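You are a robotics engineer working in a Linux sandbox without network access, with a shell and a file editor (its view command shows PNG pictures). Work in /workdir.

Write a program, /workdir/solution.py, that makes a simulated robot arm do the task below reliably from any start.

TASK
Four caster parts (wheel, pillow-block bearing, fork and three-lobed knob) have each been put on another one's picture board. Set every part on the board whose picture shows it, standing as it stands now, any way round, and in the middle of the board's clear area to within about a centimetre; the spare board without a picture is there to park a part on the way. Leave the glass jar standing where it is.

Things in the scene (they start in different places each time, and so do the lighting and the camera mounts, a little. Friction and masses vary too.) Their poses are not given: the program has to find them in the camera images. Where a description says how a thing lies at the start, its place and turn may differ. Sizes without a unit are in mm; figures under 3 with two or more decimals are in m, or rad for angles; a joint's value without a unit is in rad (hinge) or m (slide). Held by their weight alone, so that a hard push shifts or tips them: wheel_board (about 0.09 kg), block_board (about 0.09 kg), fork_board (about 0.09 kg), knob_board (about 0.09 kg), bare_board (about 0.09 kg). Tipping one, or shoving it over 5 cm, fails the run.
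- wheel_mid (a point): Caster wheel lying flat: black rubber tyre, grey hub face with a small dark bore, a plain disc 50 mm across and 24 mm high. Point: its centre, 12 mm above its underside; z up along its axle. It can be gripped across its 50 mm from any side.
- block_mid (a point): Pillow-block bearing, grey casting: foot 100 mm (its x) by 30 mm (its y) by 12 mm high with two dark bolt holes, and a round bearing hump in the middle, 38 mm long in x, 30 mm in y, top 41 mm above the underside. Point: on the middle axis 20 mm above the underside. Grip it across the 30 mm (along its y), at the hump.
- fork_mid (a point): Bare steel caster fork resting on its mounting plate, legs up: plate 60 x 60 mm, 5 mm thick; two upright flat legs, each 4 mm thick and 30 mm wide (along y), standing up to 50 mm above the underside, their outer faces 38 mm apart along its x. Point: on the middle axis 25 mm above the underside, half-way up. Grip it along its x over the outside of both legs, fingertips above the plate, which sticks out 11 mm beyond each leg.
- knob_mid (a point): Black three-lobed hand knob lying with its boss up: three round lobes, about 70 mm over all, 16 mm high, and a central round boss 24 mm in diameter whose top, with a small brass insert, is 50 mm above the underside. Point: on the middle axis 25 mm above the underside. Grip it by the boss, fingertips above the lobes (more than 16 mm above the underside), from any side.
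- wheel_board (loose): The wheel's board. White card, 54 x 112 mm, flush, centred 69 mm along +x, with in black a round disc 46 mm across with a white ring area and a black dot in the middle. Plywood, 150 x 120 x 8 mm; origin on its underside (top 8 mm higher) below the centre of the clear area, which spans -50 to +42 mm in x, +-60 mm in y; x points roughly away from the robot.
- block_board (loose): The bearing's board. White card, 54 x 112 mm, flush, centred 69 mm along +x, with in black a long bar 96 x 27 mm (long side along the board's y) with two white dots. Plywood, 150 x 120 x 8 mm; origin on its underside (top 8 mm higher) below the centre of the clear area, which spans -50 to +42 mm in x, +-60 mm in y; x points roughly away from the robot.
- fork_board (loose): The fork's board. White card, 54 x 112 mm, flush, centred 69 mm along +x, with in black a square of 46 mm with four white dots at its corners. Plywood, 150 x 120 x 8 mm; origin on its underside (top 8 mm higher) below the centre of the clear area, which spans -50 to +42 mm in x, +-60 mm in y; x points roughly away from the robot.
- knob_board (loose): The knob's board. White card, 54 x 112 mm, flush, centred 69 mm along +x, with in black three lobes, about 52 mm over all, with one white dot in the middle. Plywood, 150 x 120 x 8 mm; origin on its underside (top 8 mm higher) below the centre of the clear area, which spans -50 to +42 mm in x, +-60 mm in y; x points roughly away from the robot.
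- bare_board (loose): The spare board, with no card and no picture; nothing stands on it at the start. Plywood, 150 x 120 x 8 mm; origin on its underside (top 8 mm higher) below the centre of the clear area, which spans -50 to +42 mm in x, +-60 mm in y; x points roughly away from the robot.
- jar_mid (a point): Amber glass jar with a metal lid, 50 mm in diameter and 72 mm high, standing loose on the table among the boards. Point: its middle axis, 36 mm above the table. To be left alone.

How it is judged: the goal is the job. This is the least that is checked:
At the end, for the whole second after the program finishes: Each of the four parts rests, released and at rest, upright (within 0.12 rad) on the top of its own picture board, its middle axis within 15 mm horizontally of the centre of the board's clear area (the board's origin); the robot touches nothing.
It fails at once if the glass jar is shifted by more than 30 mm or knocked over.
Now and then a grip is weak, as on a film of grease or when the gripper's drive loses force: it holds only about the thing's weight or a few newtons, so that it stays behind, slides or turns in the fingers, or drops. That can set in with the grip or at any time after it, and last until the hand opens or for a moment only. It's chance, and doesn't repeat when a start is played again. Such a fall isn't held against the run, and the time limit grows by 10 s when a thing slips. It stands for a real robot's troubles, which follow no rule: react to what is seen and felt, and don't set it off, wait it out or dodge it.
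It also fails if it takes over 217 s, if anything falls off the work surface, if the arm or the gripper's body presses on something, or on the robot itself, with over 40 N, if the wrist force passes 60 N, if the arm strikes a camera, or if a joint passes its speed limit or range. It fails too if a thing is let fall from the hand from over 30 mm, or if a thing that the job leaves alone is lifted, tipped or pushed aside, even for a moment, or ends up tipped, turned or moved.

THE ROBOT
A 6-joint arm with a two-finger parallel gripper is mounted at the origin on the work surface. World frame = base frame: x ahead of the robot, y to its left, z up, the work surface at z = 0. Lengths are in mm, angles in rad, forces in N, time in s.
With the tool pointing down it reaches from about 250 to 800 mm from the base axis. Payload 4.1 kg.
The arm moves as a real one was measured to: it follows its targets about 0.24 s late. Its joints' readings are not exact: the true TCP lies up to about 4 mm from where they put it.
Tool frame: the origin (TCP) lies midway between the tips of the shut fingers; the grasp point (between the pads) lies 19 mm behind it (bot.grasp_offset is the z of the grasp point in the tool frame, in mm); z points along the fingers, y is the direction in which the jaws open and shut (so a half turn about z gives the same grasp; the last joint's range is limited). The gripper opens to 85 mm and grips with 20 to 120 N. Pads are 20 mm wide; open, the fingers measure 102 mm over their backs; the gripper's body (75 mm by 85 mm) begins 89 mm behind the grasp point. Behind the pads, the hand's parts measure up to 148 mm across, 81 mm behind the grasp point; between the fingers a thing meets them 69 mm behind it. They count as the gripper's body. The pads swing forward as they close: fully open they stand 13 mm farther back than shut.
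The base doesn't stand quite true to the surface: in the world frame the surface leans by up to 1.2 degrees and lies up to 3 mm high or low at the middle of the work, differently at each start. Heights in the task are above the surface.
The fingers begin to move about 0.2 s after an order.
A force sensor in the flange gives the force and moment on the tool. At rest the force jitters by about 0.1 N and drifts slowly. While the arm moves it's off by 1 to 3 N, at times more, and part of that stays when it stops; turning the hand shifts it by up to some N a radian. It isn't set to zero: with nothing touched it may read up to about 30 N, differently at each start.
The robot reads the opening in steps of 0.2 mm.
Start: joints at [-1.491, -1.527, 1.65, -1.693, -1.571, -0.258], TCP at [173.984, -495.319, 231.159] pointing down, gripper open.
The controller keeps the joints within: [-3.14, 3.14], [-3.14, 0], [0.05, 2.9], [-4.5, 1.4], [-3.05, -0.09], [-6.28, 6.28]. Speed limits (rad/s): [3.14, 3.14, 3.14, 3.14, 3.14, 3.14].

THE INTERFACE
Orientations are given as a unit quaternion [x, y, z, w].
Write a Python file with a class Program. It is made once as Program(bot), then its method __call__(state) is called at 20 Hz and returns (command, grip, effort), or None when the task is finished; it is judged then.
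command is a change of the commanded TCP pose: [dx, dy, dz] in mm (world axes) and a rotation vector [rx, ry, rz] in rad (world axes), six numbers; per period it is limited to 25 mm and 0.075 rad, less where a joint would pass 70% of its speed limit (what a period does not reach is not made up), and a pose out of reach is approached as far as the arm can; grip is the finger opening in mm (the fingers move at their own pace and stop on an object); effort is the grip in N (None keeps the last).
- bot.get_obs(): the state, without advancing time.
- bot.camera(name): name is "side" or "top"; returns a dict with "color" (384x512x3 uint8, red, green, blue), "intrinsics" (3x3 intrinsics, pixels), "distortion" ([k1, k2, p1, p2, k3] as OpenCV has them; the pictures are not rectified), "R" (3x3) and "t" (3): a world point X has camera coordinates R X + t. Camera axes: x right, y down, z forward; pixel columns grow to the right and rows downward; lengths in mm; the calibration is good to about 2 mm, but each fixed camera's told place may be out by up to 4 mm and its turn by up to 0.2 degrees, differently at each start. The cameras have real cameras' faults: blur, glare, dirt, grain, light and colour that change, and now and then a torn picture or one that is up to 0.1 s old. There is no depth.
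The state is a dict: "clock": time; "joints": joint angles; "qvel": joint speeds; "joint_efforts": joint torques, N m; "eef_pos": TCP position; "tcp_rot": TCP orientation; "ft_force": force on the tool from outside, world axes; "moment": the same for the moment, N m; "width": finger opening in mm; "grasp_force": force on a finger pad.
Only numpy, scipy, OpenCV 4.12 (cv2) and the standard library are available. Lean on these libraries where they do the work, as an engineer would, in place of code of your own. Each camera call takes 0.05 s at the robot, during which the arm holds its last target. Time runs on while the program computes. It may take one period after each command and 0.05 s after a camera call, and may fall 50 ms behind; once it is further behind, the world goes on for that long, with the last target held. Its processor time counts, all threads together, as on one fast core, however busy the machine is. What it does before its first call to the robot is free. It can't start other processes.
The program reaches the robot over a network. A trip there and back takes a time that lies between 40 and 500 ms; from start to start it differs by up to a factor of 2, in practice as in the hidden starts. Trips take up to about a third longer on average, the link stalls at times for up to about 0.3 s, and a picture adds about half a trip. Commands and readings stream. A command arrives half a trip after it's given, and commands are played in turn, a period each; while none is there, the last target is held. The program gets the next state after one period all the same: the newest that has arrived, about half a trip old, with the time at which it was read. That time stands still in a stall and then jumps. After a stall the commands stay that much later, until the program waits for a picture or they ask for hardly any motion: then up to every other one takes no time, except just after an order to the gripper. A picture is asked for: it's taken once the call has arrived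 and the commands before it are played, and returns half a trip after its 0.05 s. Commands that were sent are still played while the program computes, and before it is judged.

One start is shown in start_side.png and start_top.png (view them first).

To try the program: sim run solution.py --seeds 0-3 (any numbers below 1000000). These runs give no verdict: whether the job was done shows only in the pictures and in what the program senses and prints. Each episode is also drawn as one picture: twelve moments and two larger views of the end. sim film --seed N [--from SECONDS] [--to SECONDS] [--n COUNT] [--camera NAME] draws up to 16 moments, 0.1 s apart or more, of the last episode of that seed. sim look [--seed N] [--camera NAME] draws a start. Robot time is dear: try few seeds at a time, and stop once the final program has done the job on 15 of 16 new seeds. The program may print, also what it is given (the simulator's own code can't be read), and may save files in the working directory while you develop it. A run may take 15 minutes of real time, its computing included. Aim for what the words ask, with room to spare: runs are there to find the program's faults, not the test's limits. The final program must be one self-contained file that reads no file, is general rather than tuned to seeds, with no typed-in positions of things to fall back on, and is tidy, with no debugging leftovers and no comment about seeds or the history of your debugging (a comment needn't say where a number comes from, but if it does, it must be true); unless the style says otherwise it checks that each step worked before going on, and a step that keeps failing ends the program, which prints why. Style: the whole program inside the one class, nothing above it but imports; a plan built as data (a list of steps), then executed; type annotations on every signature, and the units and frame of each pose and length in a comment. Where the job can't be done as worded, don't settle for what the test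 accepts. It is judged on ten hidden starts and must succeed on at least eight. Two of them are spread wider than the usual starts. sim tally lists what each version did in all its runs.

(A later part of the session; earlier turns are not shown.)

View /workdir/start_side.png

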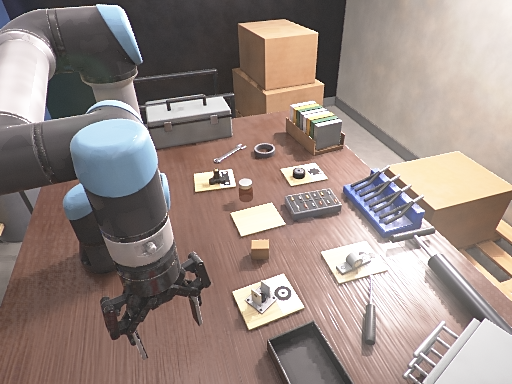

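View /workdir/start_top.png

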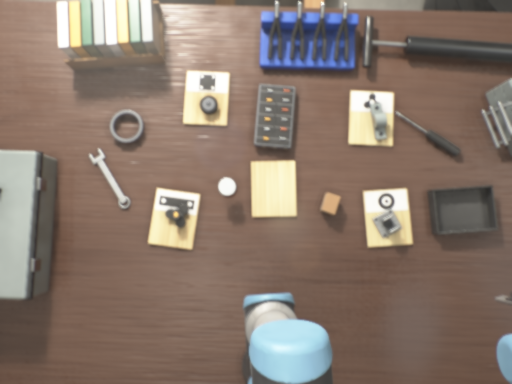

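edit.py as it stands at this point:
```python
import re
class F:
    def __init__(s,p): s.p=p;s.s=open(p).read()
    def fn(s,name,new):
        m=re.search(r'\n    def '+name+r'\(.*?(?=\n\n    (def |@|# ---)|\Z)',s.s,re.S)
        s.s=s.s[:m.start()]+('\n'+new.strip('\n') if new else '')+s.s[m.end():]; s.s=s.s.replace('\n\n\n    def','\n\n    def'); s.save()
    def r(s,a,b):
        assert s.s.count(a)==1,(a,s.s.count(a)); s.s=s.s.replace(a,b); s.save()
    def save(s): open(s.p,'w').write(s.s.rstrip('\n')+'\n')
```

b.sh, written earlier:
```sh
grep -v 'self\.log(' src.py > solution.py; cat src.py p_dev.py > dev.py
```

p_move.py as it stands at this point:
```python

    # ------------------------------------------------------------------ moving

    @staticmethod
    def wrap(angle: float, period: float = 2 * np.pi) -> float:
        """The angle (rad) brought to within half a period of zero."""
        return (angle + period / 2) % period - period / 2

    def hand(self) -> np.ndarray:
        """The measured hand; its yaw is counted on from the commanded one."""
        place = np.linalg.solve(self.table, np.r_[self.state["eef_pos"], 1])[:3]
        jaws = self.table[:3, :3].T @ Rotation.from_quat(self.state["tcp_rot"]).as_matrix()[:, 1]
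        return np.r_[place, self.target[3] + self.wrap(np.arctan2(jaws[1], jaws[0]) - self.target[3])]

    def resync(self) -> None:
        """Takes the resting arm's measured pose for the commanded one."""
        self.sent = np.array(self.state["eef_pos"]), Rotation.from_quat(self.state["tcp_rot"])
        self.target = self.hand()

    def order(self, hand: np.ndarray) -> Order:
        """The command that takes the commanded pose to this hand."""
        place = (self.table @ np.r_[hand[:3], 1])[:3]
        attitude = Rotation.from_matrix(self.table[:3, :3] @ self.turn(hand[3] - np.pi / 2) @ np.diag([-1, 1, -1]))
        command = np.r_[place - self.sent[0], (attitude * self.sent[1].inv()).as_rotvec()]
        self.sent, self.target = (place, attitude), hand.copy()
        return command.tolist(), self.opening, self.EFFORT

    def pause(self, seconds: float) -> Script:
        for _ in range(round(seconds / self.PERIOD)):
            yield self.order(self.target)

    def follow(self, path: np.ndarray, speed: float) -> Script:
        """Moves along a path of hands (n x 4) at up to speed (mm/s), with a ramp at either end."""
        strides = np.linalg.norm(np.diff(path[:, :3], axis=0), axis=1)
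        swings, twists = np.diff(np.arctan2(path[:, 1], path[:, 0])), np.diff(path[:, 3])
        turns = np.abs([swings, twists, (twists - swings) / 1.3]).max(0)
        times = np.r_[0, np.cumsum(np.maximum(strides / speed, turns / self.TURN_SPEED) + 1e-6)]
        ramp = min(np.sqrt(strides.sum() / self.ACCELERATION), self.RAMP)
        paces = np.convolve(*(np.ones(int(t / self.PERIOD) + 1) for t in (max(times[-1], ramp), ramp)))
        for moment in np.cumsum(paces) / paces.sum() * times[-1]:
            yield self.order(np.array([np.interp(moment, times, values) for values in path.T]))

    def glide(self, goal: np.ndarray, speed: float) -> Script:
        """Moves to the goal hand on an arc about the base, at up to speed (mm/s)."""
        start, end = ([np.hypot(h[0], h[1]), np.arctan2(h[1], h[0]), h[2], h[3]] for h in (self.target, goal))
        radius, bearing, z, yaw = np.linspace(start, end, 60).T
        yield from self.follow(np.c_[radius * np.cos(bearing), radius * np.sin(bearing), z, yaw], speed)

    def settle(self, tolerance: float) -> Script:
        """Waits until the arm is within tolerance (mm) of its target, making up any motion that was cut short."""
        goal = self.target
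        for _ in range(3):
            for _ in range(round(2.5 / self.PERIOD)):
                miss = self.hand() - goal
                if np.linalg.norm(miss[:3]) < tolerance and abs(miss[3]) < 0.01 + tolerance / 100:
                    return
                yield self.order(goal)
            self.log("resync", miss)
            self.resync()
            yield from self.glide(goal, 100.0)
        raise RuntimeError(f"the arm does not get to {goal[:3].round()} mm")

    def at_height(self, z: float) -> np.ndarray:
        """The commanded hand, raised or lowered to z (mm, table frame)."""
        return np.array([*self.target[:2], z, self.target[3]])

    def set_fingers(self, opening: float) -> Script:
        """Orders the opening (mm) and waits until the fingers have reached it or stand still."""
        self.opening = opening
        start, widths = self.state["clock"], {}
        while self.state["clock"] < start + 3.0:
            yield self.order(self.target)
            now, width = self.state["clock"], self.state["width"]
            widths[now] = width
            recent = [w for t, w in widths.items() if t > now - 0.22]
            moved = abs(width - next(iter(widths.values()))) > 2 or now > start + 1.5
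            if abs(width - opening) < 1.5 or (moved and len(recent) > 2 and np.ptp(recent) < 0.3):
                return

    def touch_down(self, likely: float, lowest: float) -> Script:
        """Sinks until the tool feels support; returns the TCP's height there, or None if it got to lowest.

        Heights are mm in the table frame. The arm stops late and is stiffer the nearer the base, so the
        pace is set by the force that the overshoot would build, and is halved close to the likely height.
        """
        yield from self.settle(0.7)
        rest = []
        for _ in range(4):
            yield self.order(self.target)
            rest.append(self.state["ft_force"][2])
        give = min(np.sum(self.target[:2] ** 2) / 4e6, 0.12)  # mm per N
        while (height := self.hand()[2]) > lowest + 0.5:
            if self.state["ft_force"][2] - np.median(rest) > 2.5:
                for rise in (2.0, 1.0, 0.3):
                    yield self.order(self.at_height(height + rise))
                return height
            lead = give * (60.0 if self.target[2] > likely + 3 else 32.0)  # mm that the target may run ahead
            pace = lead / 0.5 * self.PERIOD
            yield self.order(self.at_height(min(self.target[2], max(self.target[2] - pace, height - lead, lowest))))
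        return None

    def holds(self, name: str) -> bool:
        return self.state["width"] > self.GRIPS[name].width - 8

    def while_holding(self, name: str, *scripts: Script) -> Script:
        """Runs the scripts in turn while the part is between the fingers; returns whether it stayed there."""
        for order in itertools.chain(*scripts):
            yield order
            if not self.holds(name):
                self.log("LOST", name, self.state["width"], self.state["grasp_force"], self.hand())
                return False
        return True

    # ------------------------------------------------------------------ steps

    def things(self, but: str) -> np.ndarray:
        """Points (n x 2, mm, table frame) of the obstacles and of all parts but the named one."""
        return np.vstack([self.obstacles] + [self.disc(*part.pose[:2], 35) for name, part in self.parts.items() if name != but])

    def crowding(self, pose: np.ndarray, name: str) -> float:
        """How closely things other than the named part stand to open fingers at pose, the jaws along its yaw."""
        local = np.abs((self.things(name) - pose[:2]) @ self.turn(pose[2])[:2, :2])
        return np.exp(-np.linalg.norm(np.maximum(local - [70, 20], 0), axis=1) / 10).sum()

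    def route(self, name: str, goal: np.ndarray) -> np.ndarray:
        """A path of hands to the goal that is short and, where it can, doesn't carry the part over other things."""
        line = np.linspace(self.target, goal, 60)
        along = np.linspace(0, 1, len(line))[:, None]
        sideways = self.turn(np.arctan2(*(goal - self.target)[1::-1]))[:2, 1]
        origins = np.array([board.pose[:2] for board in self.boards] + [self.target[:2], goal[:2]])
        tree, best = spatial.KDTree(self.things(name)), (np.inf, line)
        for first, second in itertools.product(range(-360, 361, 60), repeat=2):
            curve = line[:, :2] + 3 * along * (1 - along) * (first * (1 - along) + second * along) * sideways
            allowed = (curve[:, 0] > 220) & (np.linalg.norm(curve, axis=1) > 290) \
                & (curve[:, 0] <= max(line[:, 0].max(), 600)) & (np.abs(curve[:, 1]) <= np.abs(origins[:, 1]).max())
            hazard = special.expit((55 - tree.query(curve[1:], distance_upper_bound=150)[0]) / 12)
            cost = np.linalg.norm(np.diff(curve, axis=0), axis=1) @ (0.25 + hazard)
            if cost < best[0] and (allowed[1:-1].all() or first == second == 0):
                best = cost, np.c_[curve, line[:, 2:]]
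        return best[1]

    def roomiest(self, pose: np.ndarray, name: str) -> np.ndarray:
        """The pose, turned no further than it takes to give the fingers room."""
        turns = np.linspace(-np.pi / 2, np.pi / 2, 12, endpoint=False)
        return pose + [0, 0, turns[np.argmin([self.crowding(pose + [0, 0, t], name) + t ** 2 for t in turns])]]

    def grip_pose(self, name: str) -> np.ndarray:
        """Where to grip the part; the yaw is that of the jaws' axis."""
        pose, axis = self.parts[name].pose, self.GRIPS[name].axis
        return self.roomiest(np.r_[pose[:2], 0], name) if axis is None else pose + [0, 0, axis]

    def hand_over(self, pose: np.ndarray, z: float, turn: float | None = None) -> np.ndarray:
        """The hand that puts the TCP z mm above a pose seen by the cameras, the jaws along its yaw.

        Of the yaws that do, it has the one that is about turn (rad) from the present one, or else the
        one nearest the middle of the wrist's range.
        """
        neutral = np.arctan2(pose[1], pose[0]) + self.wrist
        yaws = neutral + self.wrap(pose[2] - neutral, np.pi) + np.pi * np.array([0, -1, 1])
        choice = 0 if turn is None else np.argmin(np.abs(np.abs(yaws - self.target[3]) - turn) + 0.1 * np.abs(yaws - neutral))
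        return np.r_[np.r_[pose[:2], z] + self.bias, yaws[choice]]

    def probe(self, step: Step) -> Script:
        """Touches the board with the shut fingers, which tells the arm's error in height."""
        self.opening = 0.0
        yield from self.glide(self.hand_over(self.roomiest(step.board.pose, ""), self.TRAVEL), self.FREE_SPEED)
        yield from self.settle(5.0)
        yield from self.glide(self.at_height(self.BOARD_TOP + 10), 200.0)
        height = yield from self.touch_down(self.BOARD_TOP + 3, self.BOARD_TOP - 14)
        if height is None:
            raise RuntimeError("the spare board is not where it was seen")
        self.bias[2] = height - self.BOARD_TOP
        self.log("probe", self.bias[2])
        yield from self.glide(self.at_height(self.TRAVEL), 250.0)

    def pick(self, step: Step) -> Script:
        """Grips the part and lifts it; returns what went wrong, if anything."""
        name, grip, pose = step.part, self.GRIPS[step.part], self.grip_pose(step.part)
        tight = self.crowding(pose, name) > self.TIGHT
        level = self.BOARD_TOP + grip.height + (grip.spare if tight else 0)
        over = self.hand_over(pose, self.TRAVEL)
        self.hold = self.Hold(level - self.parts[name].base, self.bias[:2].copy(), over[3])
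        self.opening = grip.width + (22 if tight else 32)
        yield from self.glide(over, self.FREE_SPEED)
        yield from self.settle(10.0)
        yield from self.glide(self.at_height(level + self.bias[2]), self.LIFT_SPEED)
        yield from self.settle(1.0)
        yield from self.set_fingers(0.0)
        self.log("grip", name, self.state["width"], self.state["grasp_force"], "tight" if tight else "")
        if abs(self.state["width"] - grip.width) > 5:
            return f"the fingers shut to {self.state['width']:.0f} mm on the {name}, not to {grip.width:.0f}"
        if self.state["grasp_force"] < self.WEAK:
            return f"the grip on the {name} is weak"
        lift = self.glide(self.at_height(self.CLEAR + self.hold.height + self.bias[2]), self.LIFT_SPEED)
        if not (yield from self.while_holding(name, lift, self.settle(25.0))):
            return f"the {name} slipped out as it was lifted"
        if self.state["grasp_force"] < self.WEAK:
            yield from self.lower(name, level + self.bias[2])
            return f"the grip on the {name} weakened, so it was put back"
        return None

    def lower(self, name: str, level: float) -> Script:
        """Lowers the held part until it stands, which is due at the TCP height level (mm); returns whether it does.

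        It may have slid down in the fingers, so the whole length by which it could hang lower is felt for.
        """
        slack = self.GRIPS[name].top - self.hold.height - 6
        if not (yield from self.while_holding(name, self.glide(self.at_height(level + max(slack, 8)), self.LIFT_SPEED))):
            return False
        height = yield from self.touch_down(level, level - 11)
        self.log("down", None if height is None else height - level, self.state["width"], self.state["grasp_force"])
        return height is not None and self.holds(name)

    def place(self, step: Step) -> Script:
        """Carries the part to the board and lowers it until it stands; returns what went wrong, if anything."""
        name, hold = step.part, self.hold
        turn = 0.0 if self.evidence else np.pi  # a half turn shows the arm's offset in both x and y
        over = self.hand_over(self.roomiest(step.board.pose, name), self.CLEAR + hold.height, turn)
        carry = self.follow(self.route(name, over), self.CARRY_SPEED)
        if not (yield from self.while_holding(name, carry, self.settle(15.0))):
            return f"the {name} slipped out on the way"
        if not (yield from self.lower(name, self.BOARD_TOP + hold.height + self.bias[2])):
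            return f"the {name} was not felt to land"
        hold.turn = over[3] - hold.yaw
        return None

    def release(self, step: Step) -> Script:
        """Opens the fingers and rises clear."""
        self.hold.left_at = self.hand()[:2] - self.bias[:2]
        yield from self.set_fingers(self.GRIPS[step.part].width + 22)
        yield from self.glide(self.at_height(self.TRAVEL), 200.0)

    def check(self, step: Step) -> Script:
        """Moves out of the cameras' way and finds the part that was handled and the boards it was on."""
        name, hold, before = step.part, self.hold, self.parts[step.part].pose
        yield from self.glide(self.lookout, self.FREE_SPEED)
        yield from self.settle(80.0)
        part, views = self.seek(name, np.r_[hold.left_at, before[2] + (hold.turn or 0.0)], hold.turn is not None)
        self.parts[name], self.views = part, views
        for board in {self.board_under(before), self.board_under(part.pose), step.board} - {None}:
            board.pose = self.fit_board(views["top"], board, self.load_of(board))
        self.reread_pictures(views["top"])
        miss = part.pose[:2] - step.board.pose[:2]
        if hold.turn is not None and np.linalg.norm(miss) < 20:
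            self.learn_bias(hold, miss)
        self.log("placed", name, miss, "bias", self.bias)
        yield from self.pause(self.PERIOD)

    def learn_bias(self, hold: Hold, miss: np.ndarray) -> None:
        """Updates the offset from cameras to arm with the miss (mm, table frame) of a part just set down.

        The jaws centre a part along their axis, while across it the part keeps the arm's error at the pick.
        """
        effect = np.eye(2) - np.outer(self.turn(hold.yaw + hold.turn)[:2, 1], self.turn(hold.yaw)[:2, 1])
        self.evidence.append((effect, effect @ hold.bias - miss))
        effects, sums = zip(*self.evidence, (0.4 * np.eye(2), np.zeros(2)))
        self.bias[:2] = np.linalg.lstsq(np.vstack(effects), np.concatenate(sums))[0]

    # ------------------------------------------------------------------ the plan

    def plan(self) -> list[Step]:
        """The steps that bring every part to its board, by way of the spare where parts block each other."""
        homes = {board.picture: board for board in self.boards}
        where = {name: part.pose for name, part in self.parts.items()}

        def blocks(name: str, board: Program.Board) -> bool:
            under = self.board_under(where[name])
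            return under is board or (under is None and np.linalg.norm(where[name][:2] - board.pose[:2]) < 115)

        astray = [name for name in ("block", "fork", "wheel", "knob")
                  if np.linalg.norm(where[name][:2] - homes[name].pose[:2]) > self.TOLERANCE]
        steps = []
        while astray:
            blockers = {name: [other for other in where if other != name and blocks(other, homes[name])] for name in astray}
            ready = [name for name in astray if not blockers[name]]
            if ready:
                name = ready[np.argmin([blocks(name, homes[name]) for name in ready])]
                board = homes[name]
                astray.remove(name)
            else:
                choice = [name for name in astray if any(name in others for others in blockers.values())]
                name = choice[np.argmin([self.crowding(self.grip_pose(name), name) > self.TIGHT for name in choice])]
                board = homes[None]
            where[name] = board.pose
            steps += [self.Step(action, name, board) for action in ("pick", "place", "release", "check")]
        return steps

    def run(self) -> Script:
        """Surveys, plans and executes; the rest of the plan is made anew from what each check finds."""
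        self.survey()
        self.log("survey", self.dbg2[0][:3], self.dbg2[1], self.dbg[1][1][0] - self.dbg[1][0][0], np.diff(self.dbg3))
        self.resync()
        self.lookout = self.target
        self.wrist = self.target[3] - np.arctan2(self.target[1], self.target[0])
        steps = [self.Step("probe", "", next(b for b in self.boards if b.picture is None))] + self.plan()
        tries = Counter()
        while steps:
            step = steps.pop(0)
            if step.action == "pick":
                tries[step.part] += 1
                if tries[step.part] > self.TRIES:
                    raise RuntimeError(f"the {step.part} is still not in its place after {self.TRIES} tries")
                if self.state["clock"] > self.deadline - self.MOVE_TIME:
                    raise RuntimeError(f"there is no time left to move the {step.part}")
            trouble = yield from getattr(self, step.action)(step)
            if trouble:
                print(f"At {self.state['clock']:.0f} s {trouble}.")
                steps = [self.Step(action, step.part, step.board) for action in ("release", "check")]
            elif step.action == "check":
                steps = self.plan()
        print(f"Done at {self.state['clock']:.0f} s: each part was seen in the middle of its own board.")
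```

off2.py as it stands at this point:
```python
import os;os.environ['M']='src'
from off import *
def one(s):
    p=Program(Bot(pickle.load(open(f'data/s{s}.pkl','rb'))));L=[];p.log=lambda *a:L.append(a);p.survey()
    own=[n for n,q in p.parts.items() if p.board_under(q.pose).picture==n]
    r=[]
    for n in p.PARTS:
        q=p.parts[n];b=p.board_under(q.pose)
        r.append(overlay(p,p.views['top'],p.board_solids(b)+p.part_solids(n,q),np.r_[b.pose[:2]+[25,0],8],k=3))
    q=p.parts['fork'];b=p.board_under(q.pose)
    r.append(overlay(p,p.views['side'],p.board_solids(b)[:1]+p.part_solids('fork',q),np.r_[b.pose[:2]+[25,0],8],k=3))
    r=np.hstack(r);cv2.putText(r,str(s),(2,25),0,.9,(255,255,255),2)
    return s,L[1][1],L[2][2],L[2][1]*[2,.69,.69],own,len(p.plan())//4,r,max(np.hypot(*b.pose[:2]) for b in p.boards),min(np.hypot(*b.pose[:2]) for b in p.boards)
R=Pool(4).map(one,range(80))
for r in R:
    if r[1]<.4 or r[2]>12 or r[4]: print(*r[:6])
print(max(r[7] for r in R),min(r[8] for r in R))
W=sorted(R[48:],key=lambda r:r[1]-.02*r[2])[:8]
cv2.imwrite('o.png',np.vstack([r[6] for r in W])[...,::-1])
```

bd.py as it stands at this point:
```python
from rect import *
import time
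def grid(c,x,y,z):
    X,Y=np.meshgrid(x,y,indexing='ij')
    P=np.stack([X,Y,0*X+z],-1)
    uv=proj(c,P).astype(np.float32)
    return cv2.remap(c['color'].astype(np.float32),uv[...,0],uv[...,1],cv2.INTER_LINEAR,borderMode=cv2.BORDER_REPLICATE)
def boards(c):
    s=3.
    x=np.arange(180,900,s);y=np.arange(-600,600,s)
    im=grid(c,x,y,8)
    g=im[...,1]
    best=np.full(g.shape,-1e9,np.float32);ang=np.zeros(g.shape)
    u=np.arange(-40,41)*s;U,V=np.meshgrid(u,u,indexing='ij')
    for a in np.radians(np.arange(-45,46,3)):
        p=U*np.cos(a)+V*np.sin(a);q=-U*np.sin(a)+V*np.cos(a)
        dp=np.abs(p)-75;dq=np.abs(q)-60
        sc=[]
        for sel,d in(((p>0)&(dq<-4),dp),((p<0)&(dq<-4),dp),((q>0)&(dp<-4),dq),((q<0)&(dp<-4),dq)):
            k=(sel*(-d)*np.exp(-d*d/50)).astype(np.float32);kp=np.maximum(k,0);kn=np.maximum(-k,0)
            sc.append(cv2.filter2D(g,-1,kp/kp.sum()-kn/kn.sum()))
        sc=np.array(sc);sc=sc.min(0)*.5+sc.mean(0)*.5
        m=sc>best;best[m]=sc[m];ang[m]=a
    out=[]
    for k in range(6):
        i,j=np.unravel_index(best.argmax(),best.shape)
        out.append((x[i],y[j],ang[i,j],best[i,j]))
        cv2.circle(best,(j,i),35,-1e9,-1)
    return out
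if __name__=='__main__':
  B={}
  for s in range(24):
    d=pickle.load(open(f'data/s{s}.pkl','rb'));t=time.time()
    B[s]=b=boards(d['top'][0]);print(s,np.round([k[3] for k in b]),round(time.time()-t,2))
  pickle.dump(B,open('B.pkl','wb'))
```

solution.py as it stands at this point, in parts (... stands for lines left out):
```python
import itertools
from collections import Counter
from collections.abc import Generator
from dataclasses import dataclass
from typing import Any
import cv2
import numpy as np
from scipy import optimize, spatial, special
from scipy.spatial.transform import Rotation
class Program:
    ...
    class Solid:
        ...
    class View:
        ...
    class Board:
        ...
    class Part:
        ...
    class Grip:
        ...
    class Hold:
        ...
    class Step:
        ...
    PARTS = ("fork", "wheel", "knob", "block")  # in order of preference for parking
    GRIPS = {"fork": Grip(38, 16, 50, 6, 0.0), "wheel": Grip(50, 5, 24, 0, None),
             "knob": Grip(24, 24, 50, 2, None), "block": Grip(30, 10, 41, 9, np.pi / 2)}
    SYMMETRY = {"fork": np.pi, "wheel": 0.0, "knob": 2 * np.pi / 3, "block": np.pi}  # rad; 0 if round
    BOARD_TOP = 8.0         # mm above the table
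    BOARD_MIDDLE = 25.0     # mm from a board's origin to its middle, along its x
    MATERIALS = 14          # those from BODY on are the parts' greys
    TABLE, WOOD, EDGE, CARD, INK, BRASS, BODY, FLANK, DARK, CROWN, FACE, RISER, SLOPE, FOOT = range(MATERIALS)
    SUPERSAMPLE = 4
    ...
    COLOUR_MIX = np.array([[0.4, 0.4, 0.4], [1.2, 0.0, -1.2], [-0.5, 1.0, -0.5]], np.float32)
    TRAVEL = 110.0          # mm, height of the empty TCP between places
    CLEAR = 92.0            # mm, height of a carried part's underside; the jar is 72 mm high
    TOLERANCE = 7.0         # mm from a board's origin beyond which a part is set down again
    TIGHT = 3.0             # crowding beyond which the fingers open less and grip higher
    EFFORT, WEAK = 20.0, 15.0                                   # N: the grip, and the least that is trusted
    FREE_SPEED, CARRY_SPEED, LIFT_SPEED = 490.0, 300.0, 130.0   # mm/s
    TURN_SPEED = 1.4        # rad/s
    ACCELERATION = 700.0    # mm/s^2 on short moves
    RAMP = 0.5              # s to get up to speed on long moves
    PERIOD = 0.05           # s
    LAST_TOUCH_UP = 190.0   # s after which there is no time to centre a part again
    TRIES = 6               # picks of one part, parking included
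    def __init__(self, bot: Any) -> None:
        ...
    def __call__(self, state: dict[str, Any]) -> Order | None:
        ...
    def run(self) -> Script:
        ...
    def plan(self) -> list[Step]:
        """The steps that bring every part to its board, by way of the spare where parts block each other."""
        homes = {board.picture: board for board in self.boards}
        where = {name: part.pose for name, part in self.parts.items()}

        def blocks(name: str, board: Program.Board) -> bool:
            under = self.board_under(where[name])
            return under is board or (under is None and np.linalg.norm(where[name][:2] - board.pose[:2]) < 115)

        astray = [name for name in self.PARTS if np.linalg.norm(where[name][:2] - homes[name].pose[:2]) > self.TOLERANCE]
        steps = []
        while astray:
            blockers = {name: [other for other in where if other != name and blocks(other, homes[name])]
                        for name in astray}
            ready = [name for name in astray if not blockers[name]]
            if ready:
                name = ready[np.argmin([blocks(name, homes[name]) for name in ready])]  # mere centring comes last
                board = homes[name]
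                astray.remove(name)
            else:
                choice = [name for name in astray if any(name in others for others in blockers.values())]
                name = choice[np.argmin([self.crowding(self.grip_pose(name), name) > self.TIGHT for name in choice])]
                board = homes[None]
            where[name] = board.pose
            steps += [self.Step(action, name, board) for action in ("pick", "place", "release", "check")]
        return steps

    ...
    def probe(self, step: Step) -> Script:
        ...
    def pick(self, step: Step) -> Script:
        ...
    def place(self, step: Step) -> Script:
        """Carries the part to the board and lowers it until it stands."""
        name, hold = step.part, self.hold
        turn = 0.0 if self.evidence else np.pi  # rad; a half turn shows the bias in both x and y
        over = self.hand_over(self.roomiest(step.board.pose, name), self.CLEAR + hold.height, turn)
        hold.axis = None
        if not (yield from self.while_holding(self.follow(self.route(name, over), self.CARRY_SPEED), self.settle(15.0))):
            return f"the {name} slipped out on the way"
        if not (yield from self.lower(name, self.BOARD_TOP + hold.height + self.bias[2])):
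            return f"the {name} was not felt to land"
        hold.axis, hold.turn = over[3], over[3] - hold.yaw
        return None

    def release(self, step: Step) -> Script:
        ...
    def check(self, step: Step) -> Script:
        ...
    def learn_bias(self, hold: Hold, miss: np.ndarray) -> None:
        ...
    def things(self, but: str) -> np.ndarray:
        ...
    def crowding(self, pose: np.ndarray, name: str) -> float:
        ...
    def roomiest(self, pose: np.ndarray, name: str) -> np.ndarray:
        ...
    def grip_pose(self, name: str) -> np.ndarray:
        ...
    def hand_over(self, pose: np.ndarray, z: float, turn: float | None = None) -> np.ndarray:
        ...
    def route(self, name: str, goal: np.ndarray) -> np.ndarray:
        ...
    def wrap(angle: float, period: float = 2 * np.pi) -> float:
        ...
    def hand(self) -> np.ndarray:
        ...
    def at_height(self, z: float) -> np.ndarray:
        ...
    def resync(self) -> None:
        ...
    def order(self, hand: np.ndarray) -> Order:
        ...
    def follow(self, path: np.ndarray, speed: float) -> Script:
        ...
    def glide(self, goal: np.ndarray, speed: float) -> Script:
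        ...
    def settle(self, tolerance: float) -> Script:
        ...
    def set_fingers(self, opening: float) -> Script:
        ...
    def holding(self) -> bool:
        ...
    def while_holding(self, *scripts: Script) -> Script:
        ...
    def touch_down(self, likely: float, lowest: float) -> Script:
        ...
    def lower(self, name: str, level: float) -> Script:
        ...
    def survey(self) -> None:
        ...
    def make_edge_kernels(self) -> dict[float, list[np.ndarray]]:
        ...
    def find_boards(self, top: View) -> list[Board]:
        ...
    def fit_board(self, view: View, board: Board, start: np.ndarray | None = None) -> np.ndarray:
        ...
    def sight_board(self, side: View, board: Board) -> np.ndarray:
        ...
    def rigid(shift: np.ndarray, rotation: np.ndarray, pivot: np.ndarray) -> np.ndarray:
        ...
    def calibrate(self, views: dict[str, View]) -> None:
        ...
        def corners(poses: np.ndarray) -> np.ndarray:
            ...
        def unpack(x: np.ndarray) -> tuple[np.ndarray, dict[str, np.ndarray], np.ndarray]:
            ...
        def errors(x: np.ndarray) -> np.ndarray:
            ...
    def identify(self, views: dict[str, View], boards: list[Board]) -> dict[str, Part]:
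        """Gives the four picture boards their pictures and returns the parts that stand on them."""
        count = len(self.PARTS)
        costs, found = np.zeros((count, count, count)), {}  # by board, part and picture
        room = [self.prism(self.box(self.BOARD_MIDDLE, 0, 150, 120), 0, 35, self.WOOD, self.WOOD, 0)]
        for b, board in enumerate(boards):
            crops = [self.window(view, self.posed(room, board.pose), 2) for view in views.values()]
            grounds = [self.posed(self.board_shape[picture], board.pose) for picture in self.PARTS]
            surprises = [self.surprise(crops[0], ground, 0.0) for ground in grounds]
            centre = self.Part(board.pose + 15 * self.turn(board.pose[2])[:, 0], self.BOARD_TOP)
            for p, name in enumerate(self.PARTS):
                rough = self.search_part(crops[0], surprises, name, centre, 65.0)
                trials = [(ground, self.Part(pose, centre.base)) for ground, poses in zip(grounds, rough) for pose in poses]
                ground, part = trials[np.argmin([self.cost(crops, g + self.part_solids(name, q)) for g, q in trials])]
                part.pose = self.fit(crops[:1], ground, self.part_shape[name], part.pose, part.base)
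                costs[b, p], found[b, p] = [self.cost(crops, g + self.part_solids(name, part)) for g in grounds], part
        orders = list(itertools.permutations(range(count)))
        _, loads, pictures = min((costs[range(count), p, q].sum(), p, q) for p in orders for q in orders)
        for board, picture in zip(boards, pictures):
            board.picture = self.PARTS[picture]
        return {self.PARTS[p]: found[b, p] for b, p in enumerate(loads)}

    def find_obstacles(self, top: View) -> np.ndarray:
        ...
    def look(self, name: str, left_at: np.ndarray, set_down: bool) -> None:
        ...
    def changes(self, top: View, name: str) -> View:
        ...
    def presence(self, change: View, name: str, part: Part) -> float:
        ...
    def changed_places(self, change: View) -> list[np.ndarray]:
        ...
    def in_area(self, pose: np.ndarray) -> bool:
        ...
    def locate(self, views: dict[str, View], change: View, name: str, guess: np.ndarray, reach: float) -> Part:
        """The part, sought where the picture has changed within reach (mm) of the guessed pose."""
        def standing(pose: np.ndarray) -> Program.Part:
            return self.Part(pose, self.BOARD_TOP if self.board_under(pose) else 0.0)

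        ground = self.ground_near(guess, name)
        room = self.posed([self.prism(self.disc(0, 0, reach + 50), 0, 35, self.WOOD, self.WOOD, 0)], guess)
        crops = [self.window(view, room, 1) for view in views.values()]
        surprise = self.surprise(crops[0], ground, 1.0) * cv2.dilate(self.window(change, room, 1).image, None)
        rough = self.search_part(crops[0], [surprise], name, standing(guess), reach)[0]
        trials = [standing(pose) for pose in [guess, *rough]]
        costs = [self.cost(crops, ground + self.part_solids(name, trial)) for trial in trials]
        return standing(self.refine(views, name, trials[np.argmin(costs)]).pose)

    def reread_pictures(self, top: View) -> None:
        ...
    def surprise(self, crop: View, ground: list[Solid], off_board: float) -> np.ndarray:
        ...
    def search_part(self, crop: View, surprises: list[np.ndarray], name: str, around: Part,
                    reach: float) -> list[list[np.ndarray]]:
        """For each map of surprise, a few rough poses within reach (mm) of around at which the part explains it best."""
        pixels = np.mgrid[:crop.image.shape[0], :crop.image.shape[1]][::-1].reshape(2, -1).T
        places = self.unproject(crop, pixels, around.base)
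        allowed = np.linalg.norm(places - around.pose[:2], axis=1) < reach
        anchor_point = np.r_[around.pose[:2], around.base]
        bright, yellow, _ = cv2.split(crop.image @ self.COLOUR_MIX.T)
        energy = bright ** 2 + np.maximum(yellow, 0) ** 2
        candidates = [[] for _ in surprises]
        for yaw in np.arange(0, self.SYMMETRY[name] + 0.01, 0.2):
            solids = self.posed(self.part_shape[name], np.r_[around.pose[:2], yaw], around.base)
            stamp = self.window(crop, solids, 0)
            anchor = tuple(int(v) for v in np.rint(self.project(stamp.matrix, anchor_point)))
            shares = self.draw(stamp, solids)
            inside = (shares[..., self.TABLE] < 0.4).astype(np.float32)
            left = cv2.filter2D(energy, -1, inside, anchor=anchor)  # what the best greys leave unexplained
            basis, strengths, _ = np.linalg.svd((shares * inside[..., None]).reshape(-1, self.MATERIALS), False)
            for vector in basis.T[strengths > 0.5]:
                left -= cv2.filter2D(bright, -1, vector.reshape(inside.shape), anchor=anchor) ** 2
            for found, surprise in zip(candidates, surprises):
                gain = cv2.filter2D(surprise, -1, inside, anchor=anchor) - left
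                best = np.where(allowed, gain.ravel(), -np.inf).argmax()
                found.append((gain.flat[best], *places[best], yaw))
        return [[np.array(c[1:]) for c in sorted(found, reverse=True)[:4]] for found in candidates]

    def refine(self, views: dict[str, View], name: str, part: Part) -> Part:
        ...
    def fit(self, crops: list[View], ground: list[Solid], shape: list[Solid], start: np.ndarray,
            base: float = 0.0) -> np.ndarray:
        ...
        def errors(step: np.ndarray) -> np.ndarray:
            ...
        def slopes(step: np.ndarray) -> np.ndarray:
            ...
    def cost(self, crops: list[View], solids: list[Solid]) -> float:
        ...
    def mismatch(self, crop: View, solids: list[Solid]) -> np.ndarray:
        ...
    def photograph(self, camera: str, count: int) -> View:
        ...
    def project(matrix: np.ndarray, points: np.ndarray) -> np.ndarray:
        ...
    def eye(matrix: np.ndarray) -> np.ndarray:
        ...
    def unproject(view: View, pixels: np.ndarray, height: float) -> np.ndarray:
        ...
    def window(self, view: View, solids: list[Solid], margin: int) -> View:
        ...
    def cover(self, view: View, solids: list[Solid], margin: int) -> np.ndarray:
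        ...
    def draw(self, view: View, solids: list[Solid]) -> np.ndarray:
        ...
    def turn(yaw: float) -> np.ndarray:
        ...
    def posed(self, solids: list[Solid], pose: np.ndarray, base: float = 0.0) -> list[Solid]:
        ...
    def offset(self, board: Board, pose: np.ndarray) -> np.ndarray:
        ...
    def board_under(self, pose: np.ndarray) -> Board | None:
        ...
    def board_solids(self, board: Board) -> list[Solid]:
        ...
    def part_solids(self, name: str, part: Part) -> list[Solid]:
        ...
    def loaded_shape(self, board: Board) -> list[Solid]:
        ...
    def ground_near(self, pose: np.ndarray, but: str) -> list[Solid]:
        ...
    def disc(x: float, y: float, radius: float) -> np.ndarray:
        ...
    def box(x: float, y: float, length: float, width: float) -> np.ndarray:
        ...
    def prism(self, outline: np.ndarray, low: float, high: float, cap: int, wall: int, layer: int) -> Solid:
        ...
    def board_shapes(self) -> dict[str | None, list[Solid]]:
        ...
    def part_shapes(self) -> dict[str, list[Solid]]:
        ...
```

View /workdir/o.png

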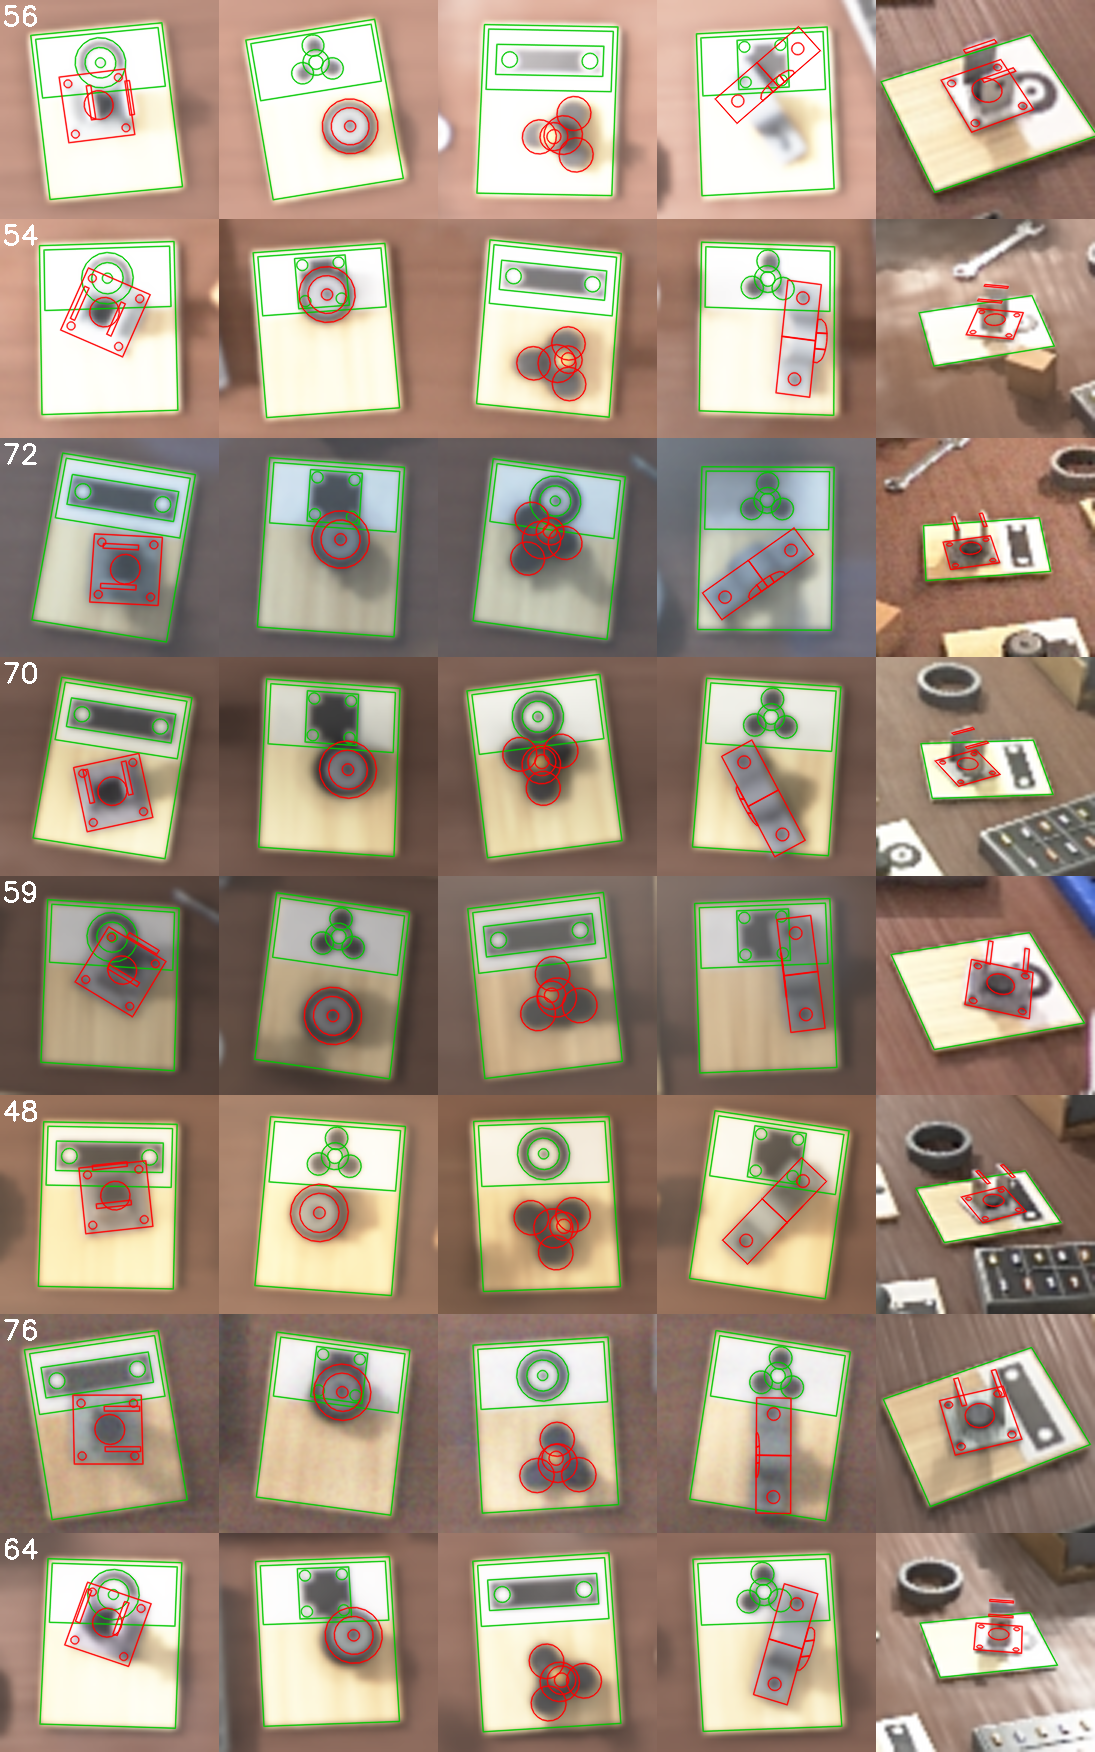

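```bash
cd /workdir; python3 - <<'E'
from edit import F
f=F('src.py')
f.r('''            surprises = [self.surprise(crops[0], ground, 0.0) for ground in grounds]
''','''            surprises = [[self.surprise(crop, ground, 0.0) for ground in grounds] for crop in crops]
''')
f.r('''                rough = self.search_part(crops[0], surprises, name, centre, 65.0)
                trials = [(ground, self.Part(pose, centre.base)) for ground, poses in zip(grounds, rough) for pose in poses]
''','''                trials = [(ground, self.Part(pose, centre.base)) for crop, maps in zip(crops, surprises)
                          for ground, poses in zip(grounds, self.search_part(crop, maps, name, centre, 65.0))
                          for pose in poses]
''')
f.r("part.pose = self.fit(crops[:1], ground,","part.pose = self.fit(crops, ground,")
f.r('''        trials = [standing(pose) for pose in [guess, *rough]]
''','''        rough += self.search_part(crops[1], [self.surprise(crops[1], ground, 0.0)], name, standing(guess), reach)[0]
        trials = [standing(pose) for pose in [guess, *rough]]
''')
f.r('''        astray = [name for name in self.PARTS if np.linalg.norm(where[name][:2] - homes[name].pose[:2]) > self.TOLERANCE]
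''','''        astray = [name for name in self.PARTS
                  if np.linalg.norm(where[name][:2] - homes[name].pose[:2]) > self.TOLERANCE]
''')
f.r('''        if not (yield from self.while_holding(self.follow(self.route(name, over), self.CARRY_SPEED), self.settle(15.0))):
''','''        carry = self.follow(self.route(name, over), self.CARRY_SPEED)
        if not (yield from self.while_holding(carry, self.settle(15.0))):
''')
f.r("a few rough poses within reach (mm) of around at which the part explains it best.","the few rough poses within reach (mm) of around that explain it best.")
s=open('off2.py').read()
s=s.replace("min(np.hypot(*b.pose[:2]) for b in p.boards)","min(np.hypot(*b.pose[:2]) for b in p.boards),np.array([p.parts[n].pose for n in p.PARTS])")
s+="\nimport time\npickle.dump([r[9] for r in R],open(sys.argv[1],'wb'))\n"
open('off2.py','w').write(s)
E
bash b.sh; time OMP_NUM_THREADS=1 python3 off2.py new.pkl
```

View /workdir/o.png

```text
9 0.29802417755126953 3.7902953566473925 [-0.06 -0.15  0.53] [] 5
11 0.28037548065185547 2.1493345286279175 [-0.07 -0.05 -0.25] [] 6
14 0.38488292694091797 5.3162009724650865 [-1.01 -0.4  -0.36] [] 5
18 0.37798309326171875 3.466515727354349 [ 0.48  0.35 -0.78] [] 5
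46 0.8919496536254883 30.673026130095874 [ 0.78 -0.22  0.12] [] 5
54 0.10089397430419922 2.25589895725173 [-0.11  0.41  0.26] [] 6
72 0.25577449798583984 5.810078164278052 [ 0.48 -0.12 -0.35] [] 5
719.2890868331256 420.3896705765438

real	2m25.758s
user	9m35.588s
sys	0m1.809s
```

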